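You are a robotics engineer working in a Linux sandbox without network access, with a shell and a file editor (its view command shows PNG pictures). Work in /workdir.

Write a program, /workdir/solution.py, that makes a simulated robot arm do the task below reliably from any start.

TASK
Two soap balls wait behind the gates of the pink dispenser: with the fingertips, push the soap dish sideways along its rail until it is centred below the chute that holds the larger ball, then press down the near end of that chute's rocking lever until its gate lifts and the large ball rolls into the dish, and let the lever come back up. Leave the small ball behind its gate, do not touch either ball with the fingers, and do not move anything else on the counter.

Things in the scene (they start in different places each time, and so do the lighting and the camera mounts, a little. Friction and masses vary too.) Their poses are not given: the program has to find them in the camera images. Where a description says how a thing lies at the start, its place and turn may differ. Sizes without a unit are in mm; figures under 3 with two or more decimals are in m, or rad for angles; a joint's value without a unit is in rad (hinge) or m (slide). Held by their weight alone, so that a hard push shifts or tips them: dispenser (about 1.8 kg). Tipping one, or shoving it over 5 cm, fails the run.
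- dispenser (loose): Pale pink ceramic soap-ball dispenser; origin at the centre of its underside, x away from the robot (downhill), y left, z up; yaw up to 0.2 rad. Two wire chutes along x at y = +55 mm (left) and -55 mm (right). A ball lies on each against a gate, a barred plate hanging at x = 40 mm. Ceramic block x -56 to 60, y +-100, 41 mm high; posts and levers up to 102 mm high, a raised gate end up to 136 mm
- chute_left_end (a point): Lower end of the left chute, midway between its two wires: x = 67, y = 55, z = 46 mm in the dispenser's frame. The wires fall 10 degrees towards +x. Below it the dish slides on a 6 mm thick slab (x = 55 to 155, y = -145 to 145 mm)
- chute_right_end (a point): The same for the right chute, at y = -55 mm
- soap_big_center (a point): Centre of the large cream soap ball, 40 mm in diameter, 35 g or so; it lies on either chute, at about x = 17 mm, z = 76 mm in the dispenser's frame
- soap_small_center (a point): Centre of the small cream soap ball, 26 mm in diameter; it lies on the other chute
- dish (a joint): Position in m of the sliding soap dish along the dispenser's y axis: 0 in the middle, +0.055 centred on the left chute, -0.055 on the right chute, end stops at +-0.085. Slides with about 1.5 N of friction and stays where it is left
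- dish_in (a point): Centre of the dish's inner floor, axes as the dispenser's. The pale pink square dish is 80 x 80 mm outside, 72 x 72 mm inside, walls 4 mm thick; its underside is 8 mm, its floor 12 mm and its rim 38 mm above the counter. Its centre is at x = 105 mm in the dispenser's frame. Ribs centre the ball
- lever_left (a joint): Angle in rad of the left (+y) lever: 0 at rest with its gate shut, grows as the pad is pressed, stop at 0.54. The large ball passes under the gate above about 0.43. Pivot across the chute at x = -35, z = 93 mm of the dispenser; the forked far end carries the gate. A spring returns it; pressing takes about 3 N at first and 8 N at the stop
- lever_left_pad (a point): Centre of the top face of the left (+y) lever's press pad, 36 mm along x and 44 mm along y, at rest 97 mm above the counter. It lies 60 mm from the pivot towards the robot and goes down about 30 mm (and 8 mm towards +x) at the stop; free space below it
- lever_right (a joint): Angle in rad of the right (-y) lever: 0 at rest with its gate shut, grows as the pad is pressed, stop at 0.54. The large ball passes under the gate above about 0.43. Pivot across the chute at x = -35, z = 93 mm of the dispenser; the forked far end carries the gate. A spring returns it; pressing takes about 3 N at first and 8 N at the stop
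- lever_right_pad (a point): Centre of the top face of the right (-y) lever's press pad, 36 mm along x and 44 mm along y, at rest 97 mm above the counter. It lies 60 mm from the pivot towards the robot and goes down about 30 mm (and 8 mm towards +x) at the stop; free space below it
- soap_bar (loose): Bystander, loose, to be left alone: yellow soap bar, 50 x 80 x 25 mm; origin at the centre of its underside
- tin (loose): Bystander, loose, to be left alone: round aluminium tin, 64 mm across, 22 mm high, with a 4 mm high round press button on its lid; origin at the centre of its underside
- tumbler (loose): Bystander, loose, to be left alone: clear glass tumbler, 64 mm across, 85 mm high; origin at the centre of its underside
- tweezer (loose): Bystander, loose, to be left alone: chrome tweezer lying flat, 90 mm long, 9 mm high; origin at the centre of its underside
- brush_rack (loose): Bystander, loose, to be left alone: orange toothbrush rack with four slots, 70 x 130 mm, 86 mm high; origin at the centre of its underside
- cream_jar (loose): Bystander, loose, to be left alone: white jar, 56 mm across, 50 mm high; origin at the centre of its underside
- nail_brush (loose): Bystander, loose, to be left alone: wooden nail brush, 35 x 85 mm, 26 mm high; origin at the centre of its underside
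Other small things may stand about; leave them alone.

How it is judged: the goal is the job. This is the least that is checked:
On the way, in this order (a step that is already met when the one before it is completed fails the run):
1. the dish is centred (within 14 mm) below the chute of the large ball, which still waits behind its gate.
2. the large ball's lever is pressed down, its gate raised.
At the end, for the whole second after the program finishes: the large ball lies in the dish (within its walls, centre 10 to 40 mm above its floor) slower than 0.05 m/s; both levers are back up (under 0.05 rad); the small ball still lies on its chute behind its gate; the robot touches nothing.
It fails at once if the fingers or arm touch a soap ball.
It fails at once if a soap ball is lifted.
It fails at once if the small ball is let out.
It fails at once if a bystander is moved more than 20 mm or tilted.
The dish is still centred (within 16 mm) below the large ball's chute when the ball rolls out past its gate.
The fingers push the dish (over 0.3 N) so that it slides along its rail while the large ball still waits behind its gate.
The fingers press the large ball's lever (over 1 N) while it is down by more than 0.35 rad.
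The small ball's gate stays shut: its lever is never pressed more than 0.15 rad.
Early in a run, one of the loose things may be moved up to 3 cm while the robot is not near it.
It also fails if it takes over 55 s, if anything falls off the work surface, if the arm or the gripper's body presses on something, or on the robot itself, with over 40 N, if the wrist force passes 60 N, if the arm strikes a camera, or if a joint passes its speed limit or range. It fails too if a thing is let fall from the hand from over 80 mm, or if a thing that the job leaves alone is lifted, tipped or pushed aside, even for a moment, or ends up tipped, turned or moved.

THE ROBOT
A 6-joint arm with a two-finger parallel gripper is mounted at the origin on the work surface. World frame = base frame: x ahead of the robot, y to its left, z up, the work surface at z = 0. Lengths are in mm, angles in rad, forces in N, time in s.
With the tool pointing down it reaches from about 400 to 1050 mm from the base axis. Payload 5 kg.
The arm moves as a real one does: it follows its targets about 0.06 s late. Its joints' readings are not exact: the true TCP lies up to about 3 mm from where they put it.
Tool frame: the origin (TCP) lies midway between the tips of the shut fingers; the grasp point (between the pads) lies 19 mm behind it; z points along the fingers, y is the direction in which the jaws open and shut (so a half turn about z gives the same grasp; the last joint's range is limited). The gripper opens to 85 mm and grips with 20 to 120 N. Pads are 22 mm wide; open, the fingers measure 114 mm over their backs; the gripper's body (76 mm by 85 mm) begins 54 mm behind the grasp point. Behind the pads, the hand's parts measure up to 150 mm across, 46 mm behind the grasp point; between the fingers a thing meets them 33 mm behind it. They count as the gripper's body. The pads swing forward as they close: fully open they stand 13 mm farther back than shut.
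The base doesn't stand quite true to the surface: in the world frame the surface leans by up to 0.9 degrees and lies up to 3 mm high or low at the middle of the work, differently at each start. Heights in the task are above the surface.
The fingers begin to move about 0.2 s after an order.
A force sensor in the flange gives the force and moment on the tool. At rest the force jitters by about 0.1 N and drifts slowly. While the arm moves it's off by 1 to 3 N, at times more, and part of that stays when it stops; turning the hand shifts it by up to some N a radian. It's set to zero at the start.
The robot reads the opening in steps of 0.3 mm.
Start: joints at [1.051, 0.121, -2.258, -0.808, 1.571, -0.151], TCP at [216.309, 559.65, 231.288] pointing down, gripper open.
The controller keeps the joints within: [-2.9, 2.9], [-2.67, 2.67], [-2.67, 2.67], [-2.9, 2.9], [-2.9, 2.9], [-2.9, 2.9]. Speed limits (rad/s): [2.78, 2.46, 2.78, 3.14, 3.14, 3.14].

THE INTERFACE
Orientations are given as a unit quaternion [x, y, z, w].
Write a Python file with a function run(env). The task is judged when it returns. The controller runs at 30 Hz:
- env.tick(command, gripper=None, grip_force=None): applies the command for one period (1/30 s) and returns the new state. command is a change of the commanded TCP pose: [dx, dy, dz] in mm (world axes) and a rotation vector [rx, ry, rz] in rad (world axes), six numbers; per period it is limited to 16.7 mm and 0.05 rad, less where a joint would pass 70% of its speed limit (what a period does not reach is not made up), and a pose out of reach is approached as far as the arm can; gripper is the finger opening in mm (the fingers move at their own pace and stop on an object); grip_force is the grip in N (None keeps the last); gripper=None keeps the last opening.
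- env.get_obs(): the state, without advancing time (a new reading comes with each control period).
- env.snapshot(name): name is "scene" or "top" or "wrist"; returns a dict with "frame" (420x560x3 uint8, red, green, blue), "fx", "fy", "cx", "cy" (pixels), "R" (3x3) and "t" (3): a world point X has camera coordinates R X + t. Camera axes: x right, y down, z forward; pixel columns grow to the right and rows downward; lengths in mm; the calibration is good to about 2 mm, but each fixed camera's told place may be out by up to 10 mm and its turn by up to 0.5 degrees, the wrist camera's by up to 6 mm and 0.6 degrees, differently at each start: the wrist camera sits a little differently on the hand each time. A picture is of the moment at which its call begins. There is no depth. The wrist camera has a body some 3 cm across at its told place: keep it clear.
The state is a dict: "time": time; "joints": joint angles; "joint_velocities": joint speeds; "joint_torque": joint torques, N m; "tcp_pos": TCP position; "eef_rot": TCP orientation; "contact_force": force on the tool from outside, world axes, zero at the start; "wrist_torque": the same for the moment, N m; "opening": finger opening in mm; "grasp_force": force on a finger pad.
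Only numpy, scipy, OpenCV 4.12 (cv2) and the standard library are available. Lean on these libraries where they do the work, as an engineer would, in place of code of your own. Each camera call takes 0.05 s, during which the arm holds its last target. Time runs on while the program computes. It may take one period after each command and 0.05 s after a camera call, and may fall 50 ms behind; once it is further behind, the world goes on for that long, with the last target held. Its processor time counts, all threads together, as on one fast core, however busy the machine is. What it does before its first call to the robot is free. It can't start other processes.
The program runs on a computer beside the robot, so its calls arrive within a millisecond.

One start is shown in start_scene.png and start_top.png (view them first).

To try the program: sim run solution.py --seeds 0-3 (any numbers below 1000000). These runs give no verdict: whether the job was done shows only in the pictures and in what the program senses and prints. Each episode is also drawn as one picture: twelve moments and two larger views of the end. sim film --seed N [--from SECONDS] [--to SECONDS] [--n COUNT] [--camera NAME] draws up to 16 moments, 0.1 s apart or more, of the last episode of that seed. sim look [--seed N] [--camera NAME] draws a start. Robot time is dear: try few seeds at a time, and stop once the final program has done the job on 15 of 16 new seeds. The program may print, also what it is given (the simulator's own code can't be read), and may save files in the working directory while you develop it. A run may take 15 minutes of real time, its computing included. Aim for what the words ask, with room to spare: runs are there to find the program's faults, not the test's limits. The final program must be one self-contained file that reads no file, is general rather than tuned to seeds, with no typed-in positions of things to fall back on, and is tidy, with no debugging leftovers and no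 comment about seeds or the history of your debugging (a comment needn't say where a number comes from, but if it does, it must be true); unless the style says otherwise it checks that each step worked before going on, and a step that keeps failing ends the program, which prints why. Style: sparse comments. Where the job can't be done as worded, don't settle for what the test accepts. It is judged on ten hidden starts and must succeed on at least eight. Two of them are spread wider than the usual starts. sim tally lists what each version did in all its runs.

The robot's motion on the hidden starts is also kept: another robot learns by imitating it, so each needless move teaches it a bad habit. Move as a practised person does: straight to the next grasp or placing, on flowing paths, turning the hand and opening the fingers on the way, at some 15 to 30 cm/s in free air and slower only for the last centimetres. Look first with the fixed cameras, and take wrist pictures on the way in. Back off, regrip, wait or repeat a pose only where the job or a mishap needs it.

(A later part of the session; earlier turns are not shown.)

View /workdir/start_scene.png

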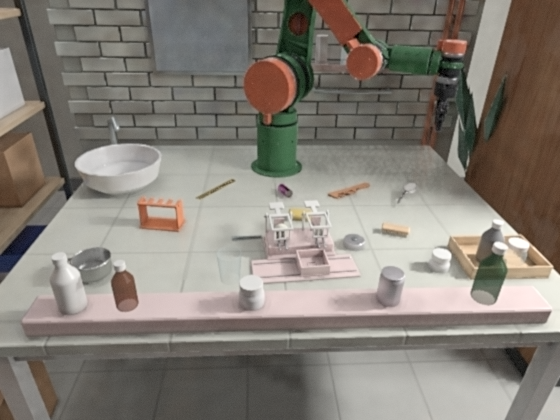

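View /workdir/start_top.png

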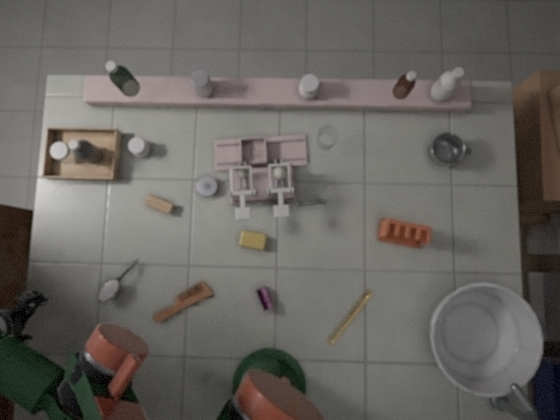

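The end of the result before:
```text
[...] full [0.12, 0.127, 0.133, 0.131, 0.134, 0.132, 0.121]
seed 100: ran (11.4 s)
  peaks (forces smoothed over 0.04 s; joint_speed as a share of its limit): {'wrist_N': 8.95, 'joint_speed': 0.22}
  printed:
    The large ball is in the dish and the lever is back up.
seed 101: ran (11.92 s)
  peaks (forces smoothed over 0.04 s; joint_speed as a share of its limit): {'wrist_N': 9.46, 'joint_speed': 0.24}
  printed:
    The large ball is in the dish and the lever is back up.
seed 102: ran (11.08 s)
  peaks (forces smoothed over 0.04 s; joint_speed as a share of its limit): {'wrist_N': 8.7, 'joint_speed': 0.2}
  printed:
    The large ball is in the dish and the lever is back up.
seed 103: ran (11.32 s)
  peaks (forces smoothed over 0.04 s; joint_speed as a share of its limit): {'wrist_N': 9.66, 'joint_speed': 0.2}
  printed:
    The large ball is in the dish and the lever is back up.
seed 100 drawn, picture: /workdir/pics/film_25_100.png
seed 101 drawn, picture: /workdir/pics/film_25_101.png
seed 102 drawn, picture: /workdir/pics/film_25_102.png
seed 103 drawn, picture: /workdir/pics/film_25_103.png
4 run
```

```bash
cd /workdir; cat > ends.py <<'E'
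import sys,glob,cv2,numpy as np
ims=[]
for s in sys.argv[1:]:
    f=sorted(glob.glob(f'pics/film_*_{s}.png'))[-1];im=cv2.imread(f)
    top=cv2.convertScaleAbs(cv2.resize(im[675+100:675+300,600+130:600+470],None,fx=2,fy=2,interpolation=cv2.INTER_CUBIC),alpha=1.4)
    w=cv2.resize(im[675:675+300,:600],(400,200));sc=cv2.resize(im[450+70:450+170,900+50:900+250],(400,200),interpolation=cv2.INTER_CUBIC)
    t=np.hstack([top,np.vstack([w,sc])]);cv2.putText(t,s,(5,25),0,.9,(0,255,255),2);ims.append(t)
cv2.imwrite('z.png',np.vstack([np.hstack(ims[i:i+2]) for i in range(0,len(ims),2)]))
E
python3 ends.py 100 101 102 103
```

View /workdir/z.png

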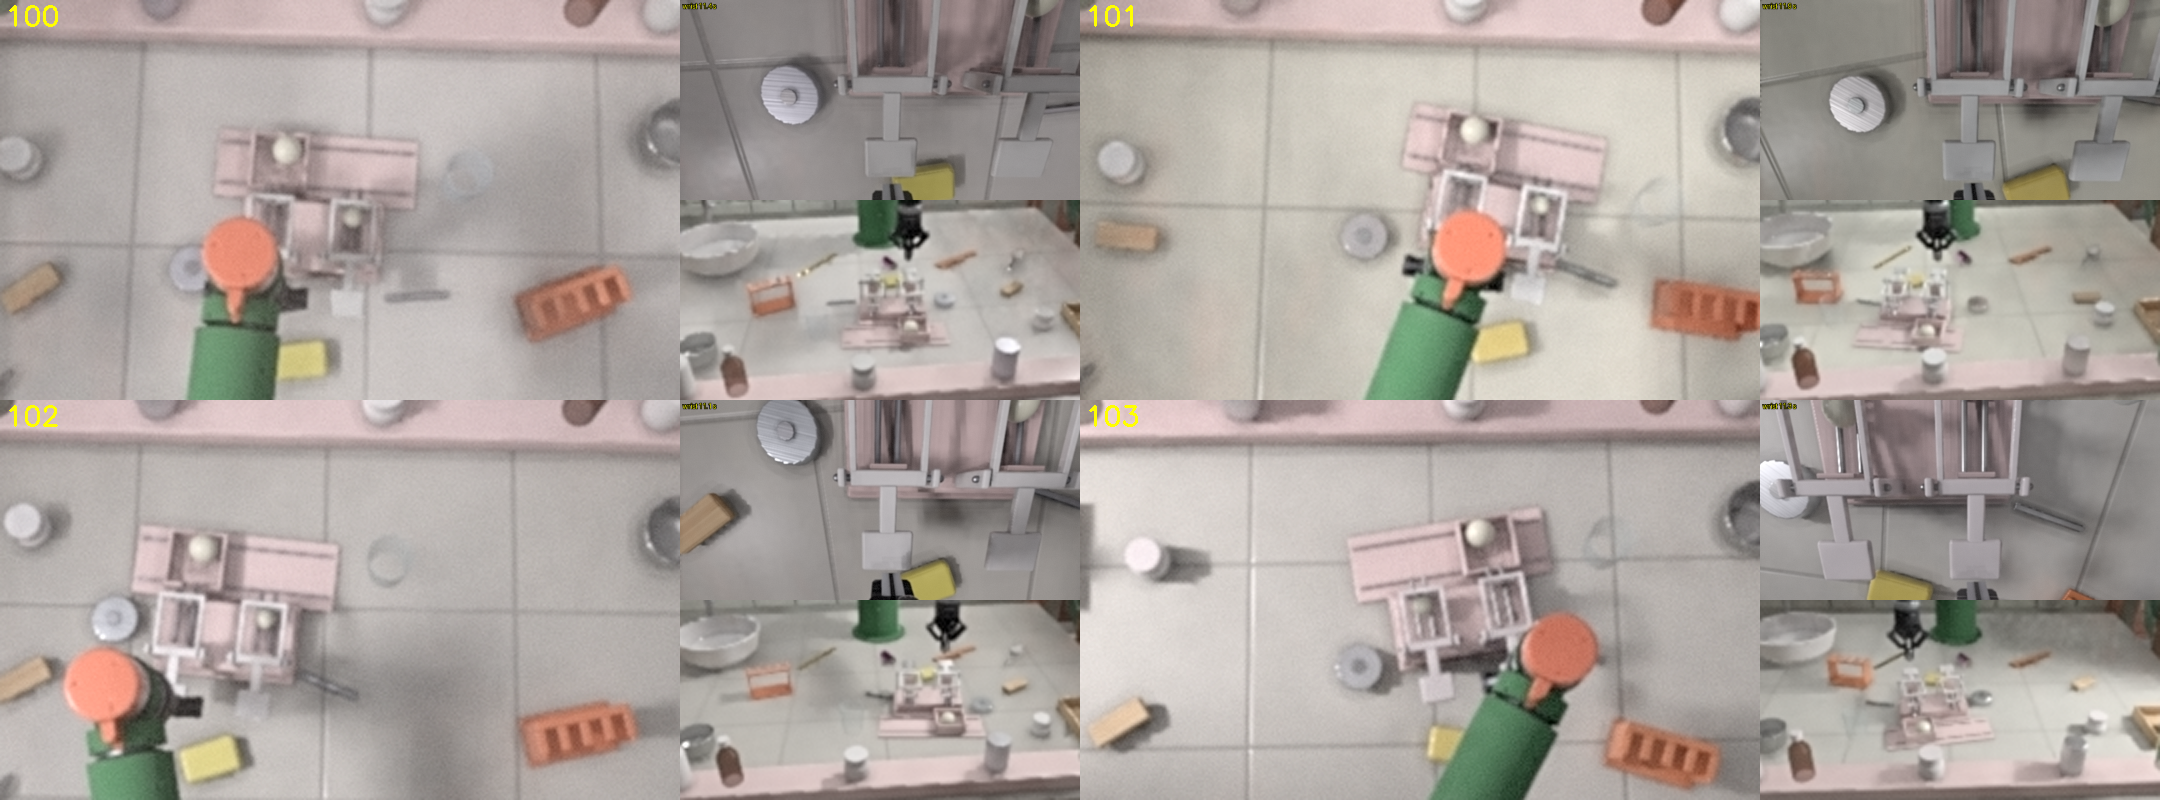

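```bash
cd /workdir; sim film --seed 101 --from 8.4 --to 11.9 --n 16 --camera top; sim run solution.py --seeds 104-109 --film; python3 ends.py 104 105 106 107 108 109; ls -t pics | head -8
```

View /workdir/z.png

```text
picture: /workdir/pics/part_0_101.png
seed 104: ran (10.78 s)
  peaks (forces smoothed over 0.04 s; joint_speed as a share of its limit): {'wrist_N': 8.55, 'joint_speed': 0.27}
  printed:
    The large ball is in the dish and the lever is back up.
seed 105: ran (10.88 s)
  peaks (forces smoothed over 0.04 s; joint_speed as a share of its limit): {'wrist_N': 8.64, 'joint_speed': 0.23}
  printed:
    The large ball is in the dish and the lever is back up.
seed 106: ran (10.92 s)
  peaks (forces smoothed over 0.04 s; joint_speed as a share of its limit): {'wrist_N': 9.31, 'joint_speed': 0.21}
  printed:
    The large ball is in the dish and the lever is back up.
seed 107: ran (10.72 s)
  peaks (forces smoothed over 0.04 s; joint_speed as a share of its limit): {'wrist_N': 8.84, 'joint_speed': 0.23}
  printed:
    The large ball is in the dish and the lever is back up.
seed 108: ran (11.55 s)
  peaks (forces smoothed over 0.04 s; joint_speed as a share of its limit): {'wrist_N': 9.67, 'joint_speed': 0.24}
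  printed:
    The large ball is in the dish and the lever is back up.
seed 109: ran (11.25 s)
  peaks (forces smoothed over 0.04 s; joint_speed as a share of its limit): {'wrist_N': 9.11, 'joint_speed': 0.22}
  printed:
    The large ball is in the dish and the lever is back up.
seed 104 drawn, picture: /workdir/pics/film_31_104.png
seed 105 drawn, picture: /workdir/pics/film_31_105.png
seed 106 drawn, picture: /workdir/pics/film_31_106.png
seed 107 drawn, picture: /workdir/pics/film_31_107.png
seed 108 drawn, picture: /workdir/pics/film_31_108.png
seed 109 drawn, picture: /workdir/pics/film_31_109.png
6 run
film_31_109.png
film_31_108.png
film_31_107.png
film_31_106.png
film_31_105.png
film_31_104.png
part_0_101.png
film_25_103.png
```

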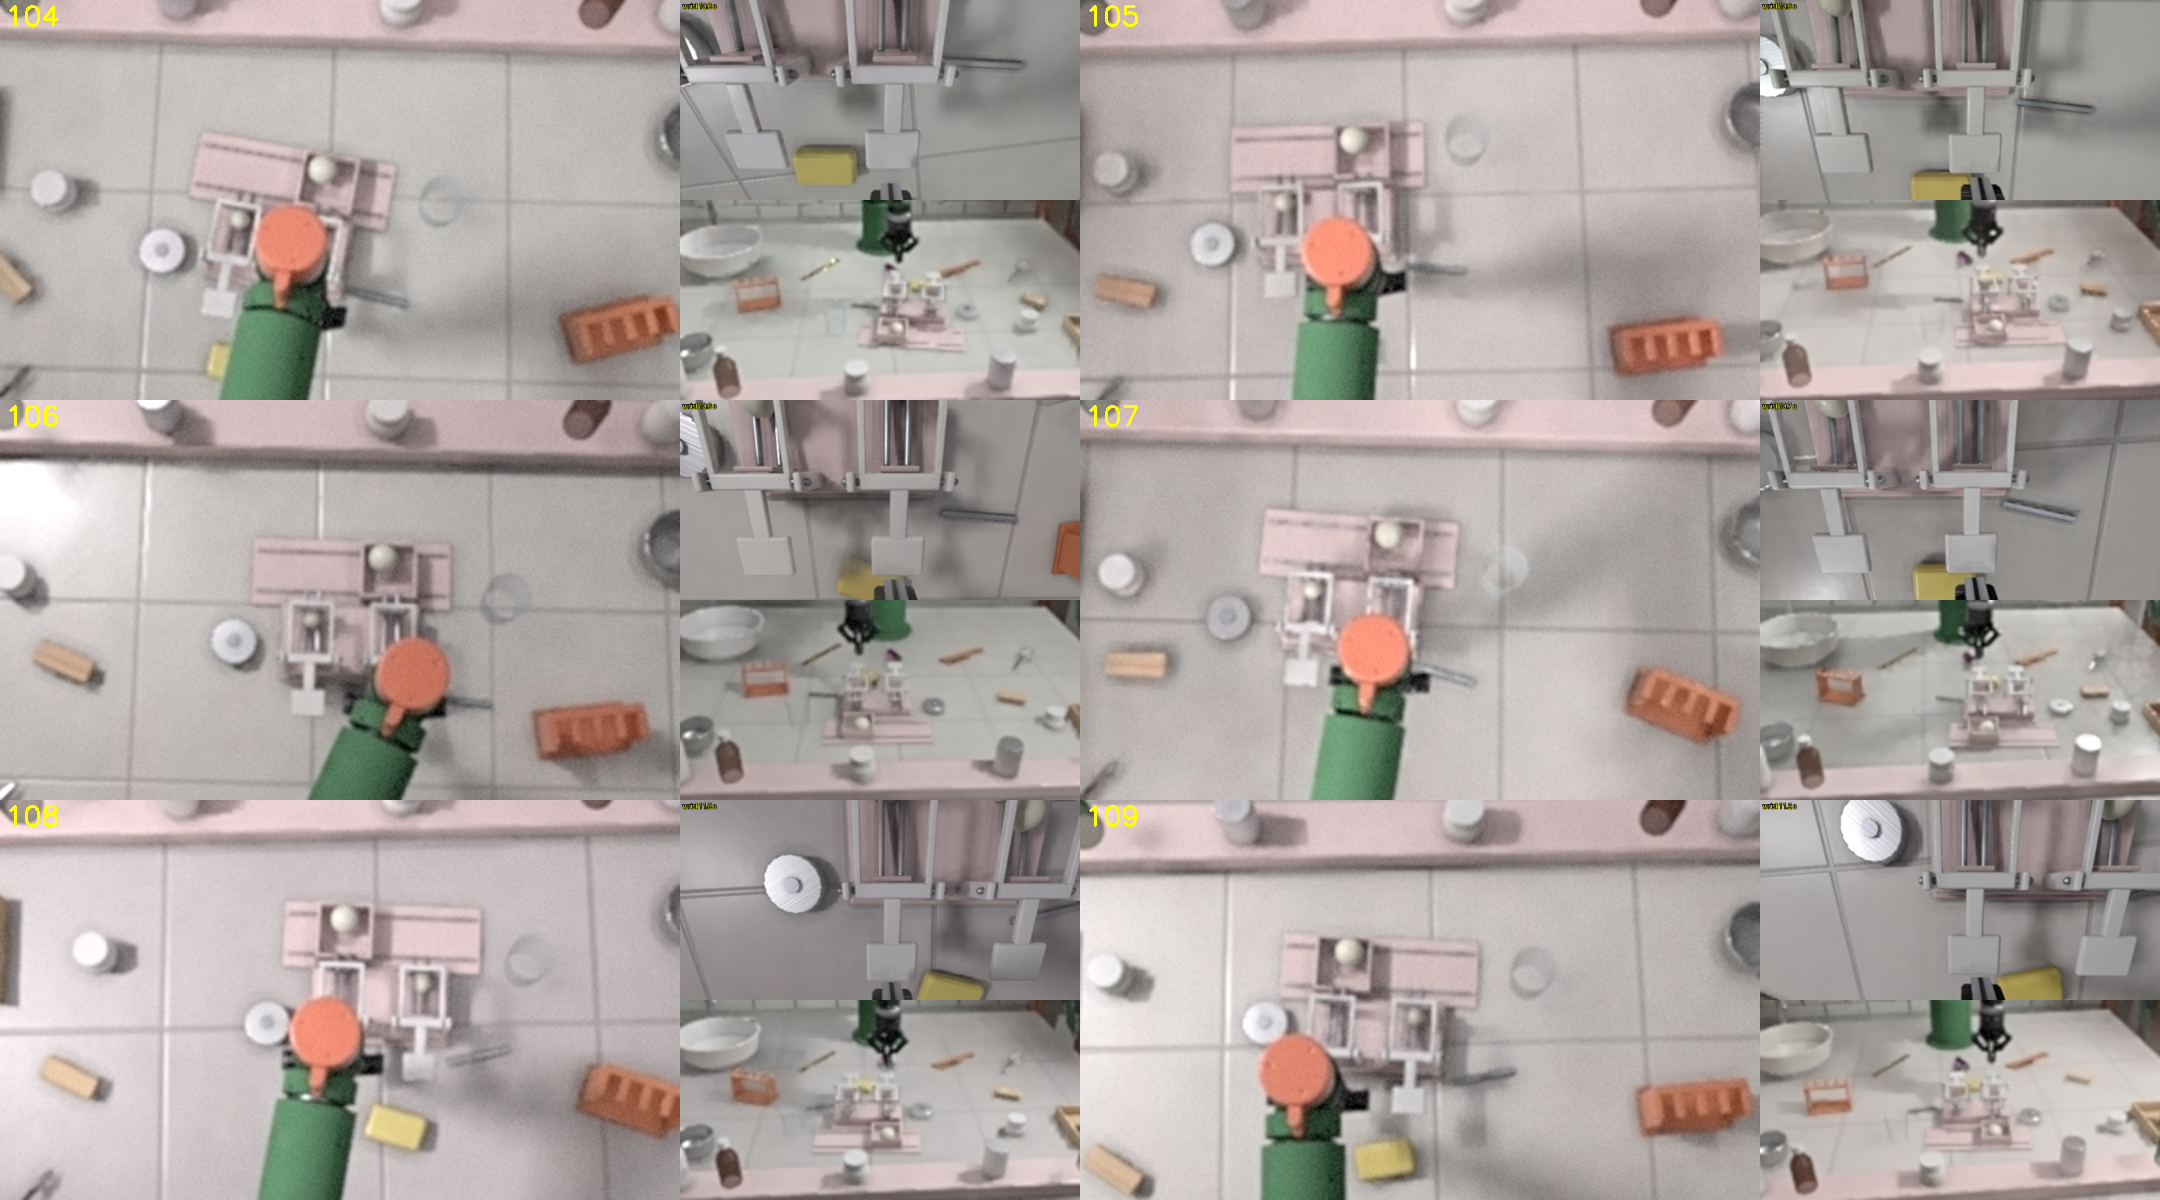

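```bash
cd /workdir; python3 - <<'E'
import cv2,numpy as np
im=cv2.imread('pics/part_0_101.png');H,W=im.shape[:2];h,w=H//4,W//4;print(im.shape)
T=[]
for r in range(4):
  for c in range(4):
    t=im[r*h:(r+1)*h,c*w:(c+1)*w];z=cv2.convertScaleAbs(cv2.resize(t[int(.3*h):int(.5*h),int(.45*w):int(.68*w)],(400,260),interpolation=cv2.INTER_CUBIC),alpha=1.4);z[:18,:90]=t[:18,:90];T.append(z)
cv2.imwrite('z2.png',np.vstack([np.hstack(T[i:i+4]) for i in range(0,16,4)]))
E
sim run solution.py --seeds 110-115 --film; python3 ends.py 110 111 112 113 114 115
```

View /workdir/z2.png

View /workdir/z.png

```text
(900, 1200, 3)
seed 110: ran (12.03 s)
  peaks (forces smoothed over 0.04 s; joint_speed as a share of its limit): {'wrist_N': 10.04, 'joint_speed': 0.22}
  printed:
    The large ball is in the dish and the lever is back up.
seed 111: ran (11.02 s)
  peaks (forces smoothed over 0.04 s; joint_speed as a share of its limit): {'wrist_N': 9.15, 'joint_speed': 0.23}
  printed:
    The large ball is in the dish and the lever is back up.
seed 112: ran (11.08 s)
  peaks (forces smoothed over 0.04 s; joint_speed as a share of its limit): {'wrist_N': 9.85, 'joint_speed': 0.24}
  printed:
    The large ball is in the dish and the lever is back up.
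seed 113: ran (11.48 s)
  peaks (forces smoothed over 0.04 s; joint_speed as a share of its limit): {'wrist_N': 9.0, 'joint_speed': 0.24}
  printed:
    The large ball is in the dish and the lever is back up.
seed 114: ran (12.25 s)
  peaks (forces smoothed over 0.04 s; joint_speed as a share of its limit): {'wrist_N': 9.51, 'joint_speed': 0.23}
  printed:
    The large ball is in the dish and the lever is back up.
seed 115: ran (11.65 s)
  peaks (forces smoothed over 0.04 s; joint_speed as a share of its limit): {'wrist_N': 9.3, 'joint_speed': 0.25}
  printed:
    The large ball is in the dish and the lever is back up.
seed 110 drawn, picture: /workdir/pics/film_37_110.png
seed 111 drawn, picture: /workdir/pics/film_37_111.png
seed 112 drawn, picture: /workdir/pics/film_37_112.png
seed 113 drawn, picture: /workdir/pics/film_37_113.png
seed 114 drawn, picture: /workdir/pics/film_37_114.png
seed 115 drawn, picture: /workdir/pics/film_37_115.png
6 run
```

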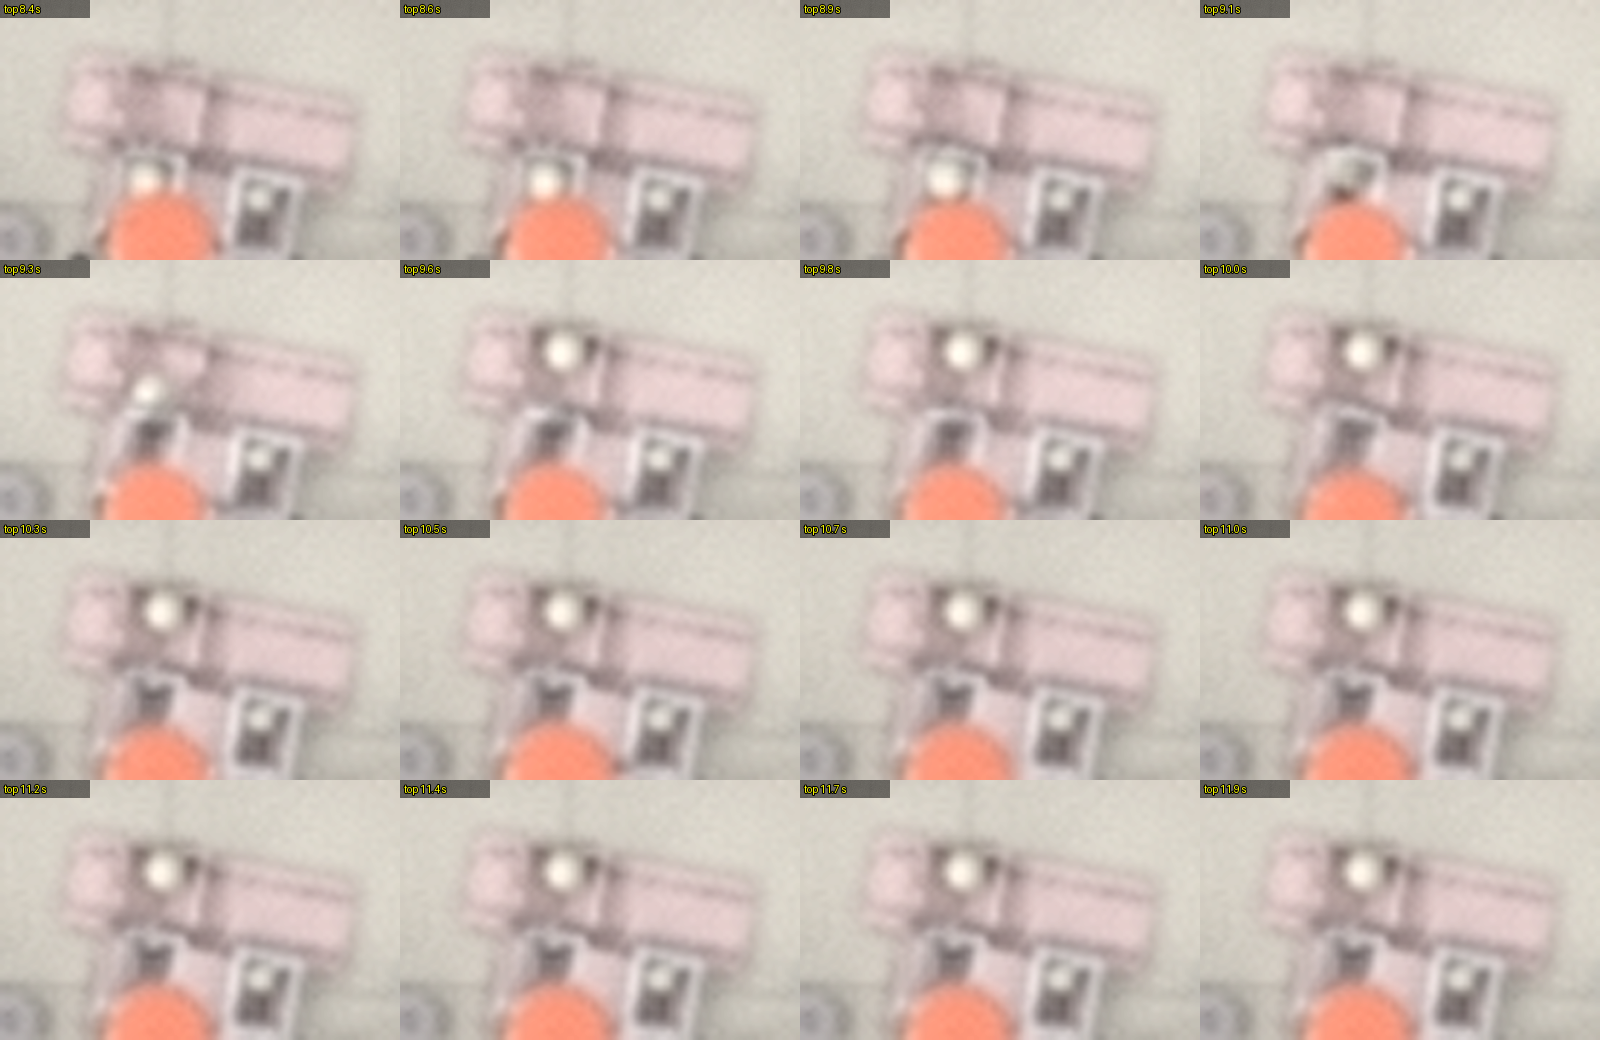

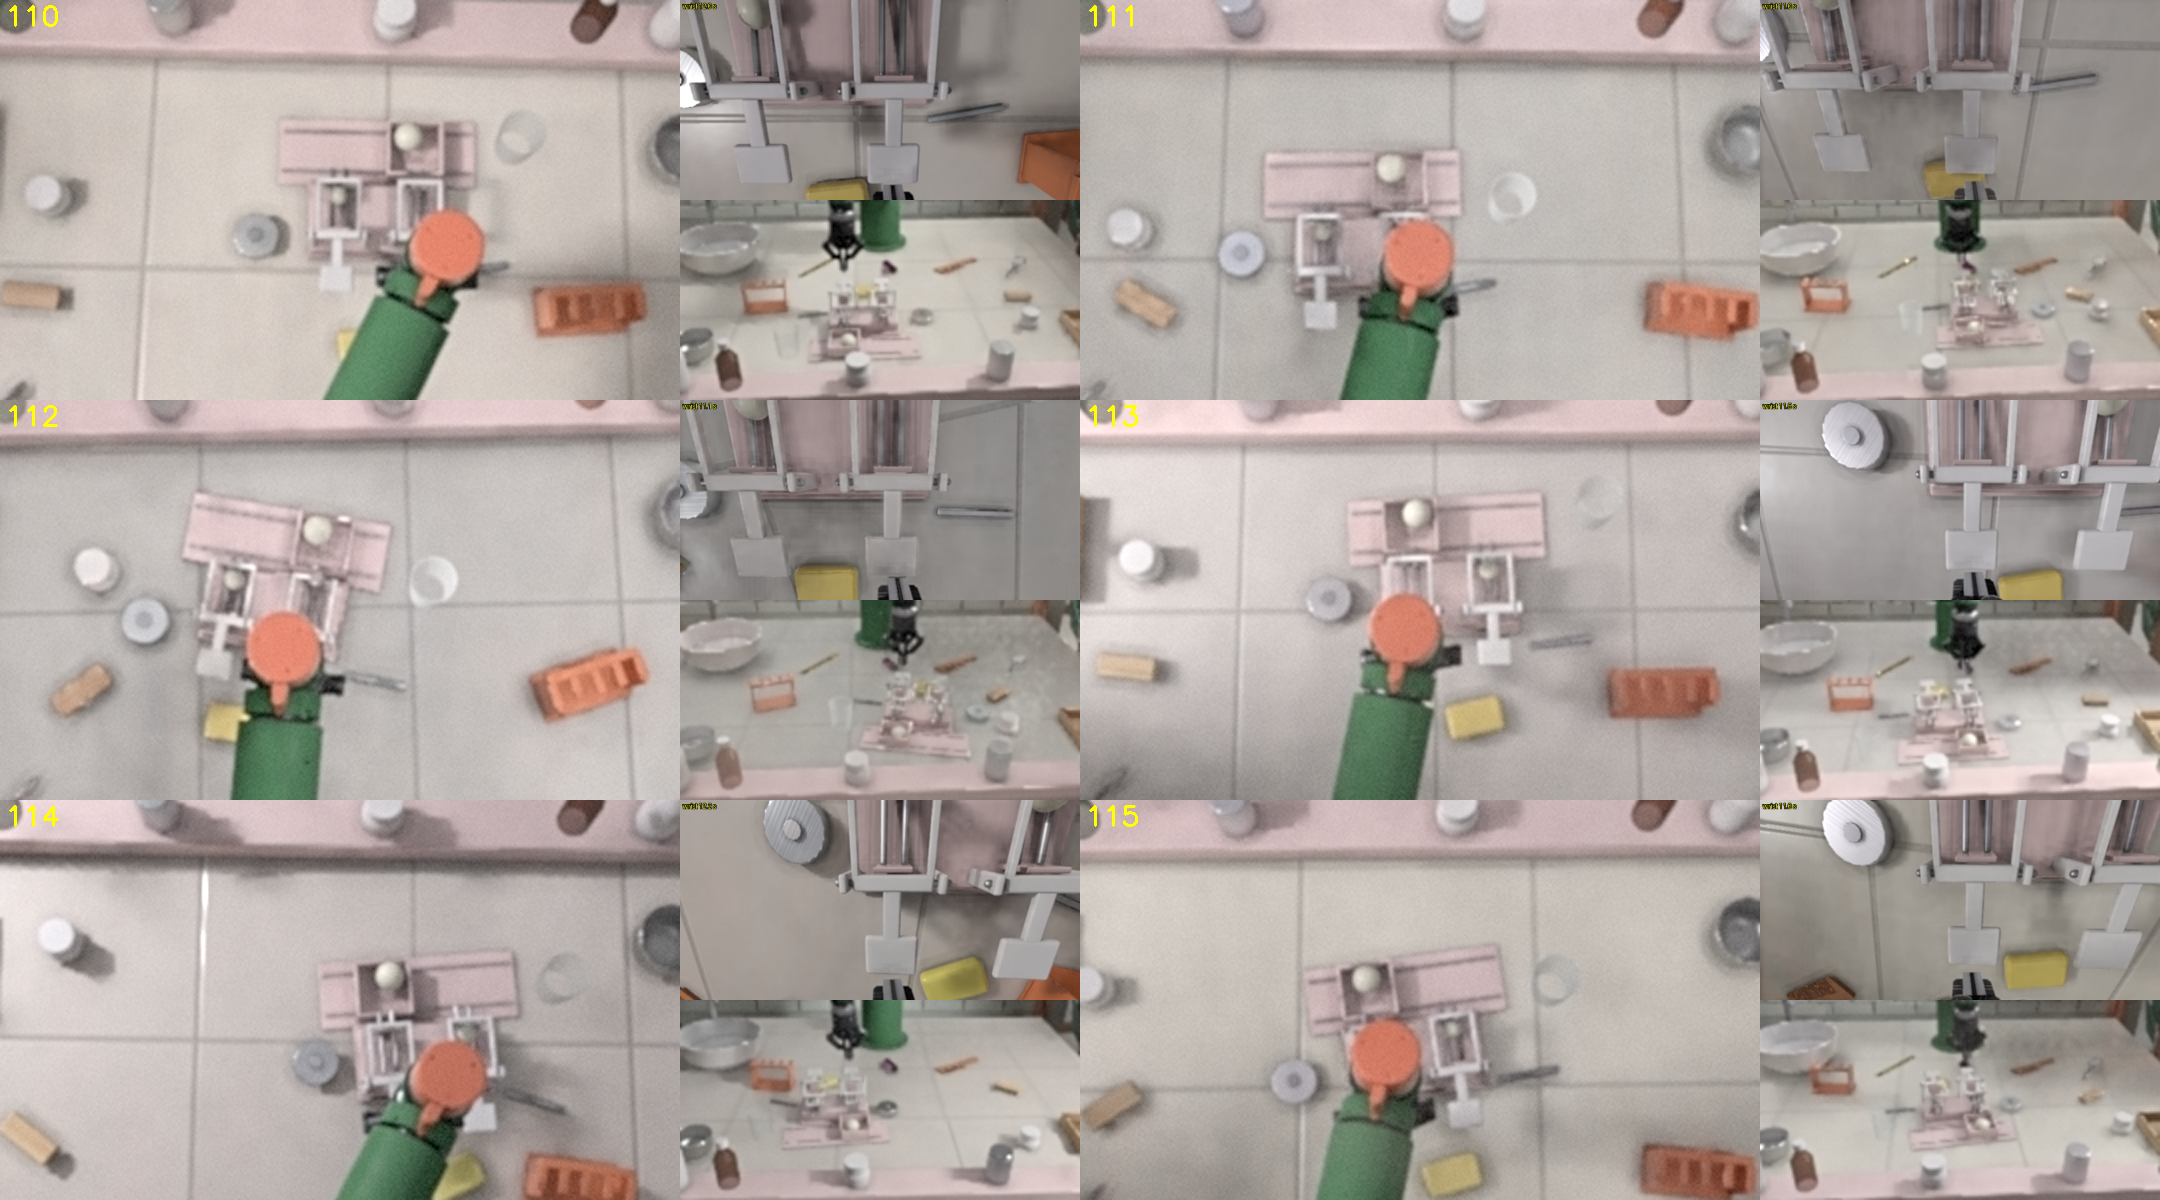

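```bash
cd /workdir; sim tally | tail -15; grep -n "print\|open(\|seed\|#" solution.py; sed -n 1,36p solution.py; python3 -m pyflakes solution.py 2>&1 | head; rm -f dbg.py z.png z2.png
```

```text
version 1, grab.py: 12 runs, on seeds 0-11; peak wrist force 0 N, highest fall 0 mm, largest shift of a thing to be left alone 1 mm
version 2, explore.py: 2 runs, on seeds 3,6; peak wrist force 4 N, highest fall 0 mm, largest shift of a thing to be left alone 1 mm
version 3, dbg.py: 2 runs, on seeds 1,3; peak wrist force 10 N, highest fall 33 mm, largest shift of a thing to be left alone 1 mm
version 4, dbg.py: 1 runs, on seeds 4; peak wrist force 16 N, highest fall 47 mm, largest shift of a thing to be left alone 1 mm
version 5, dbg.py: 3 runs, on seeds 5-7; peak wrist force 10 N, highest fall 40 mm, largest shift of a thing to be left alone 1 mm
version 6, dbg.py: 1 runs, on seeds 9; peak wrist force 9 N, highest fall 37 mm, largest shift of a thing to be left alone 0 mm
version 7, solution.py as it stands: 16 runs, on seeds 100-115; peak wrist force 10 N, highest fall 46 mm, largest shift of a thing to be left alone 1 mm
31:# Part of the wrist picture that the shut gripper hides.
141:def match_footprint(view, xs, ys, yaws):
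142:    """Best (x, y, yaw) of the pink footprint among slab centres on the grid xs by ys."""
178:        hit = match_footprint(view, np.arange(400, 950, 5.0), np.arange(-450, 450, 5.0),
184:        hit = match_footprint(view, x + span, y + span, near[3] + np.linspace(-0.16, 0.16, 5))
368:            # Bow round the base, where the elbow would run out of travel.
453:        # The tips drift back along the pad as it tilts; sliding forwards would drag the dispenser.
517:        print("Stopped:", failure)
521:        print("The large ball is in the dish and the lever is back up.")
"""Slide the soap dish below the large ball's chute, then press that chute's lever.

Lengths are in mm. A dispenser pose is (x, y, z, yaw); "local" points are in its frame.
"""
import cv2
import numpy as np
from scipy.interpolate import BSpline
from scipy.ndimage import uniform_filter1d
from scipy.optimize import least_squares
from scipy.spatial.transform import Rotation

cv2.setNumThreads(1)

DT = 1 / 30
CRUISE, ACCEL, MAX_STEP = 270.0, 600.0, 16.0

ARM_LINK, WRIST_LINK, HAND_LENGTH, SIDE_OFFSET, SHOULDER_Z = 414.4, 257.6, 231.5, 90.3, 349.1
MAX_ELBOW = 2.635

CHUTE_Y = 55.0
BALL_X, BALL_Z = 17.0, 76.0
DISH_X, DISH_HALF, RIM_Z = 105.0, 40.0, 38.0
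PAD_Z = 97.0

TIP_HALF_X, TIP_HALF_Y = 11.0, 15.0
CLEAR_Z, PUSH_Z, PUSH_GAP, DISH_TOLERANCE = 135.0, 22.0, 14.0, 6.0
PUSH_REACH = DISH_HALF + TIP_HALF_Y
PRESS_X, PRESS_DEPTH = -84.0, 27.5
TOUCH_FORCE, BUMP_FORCE, STOP_FORCE = 2.0, 10.0, 14.0

# Part of the wrist picture that the shut gripper hides.
GRIPPER_OUTLINE = np.array([(10, 420), (10, 398), (215, 277), (260, 277), (260, 248), (276, 236),
                            (328, 236), (346, 248), (346, 277), (396, 277), (560, 362), (560, 420)])


class Failure(Exception):
```

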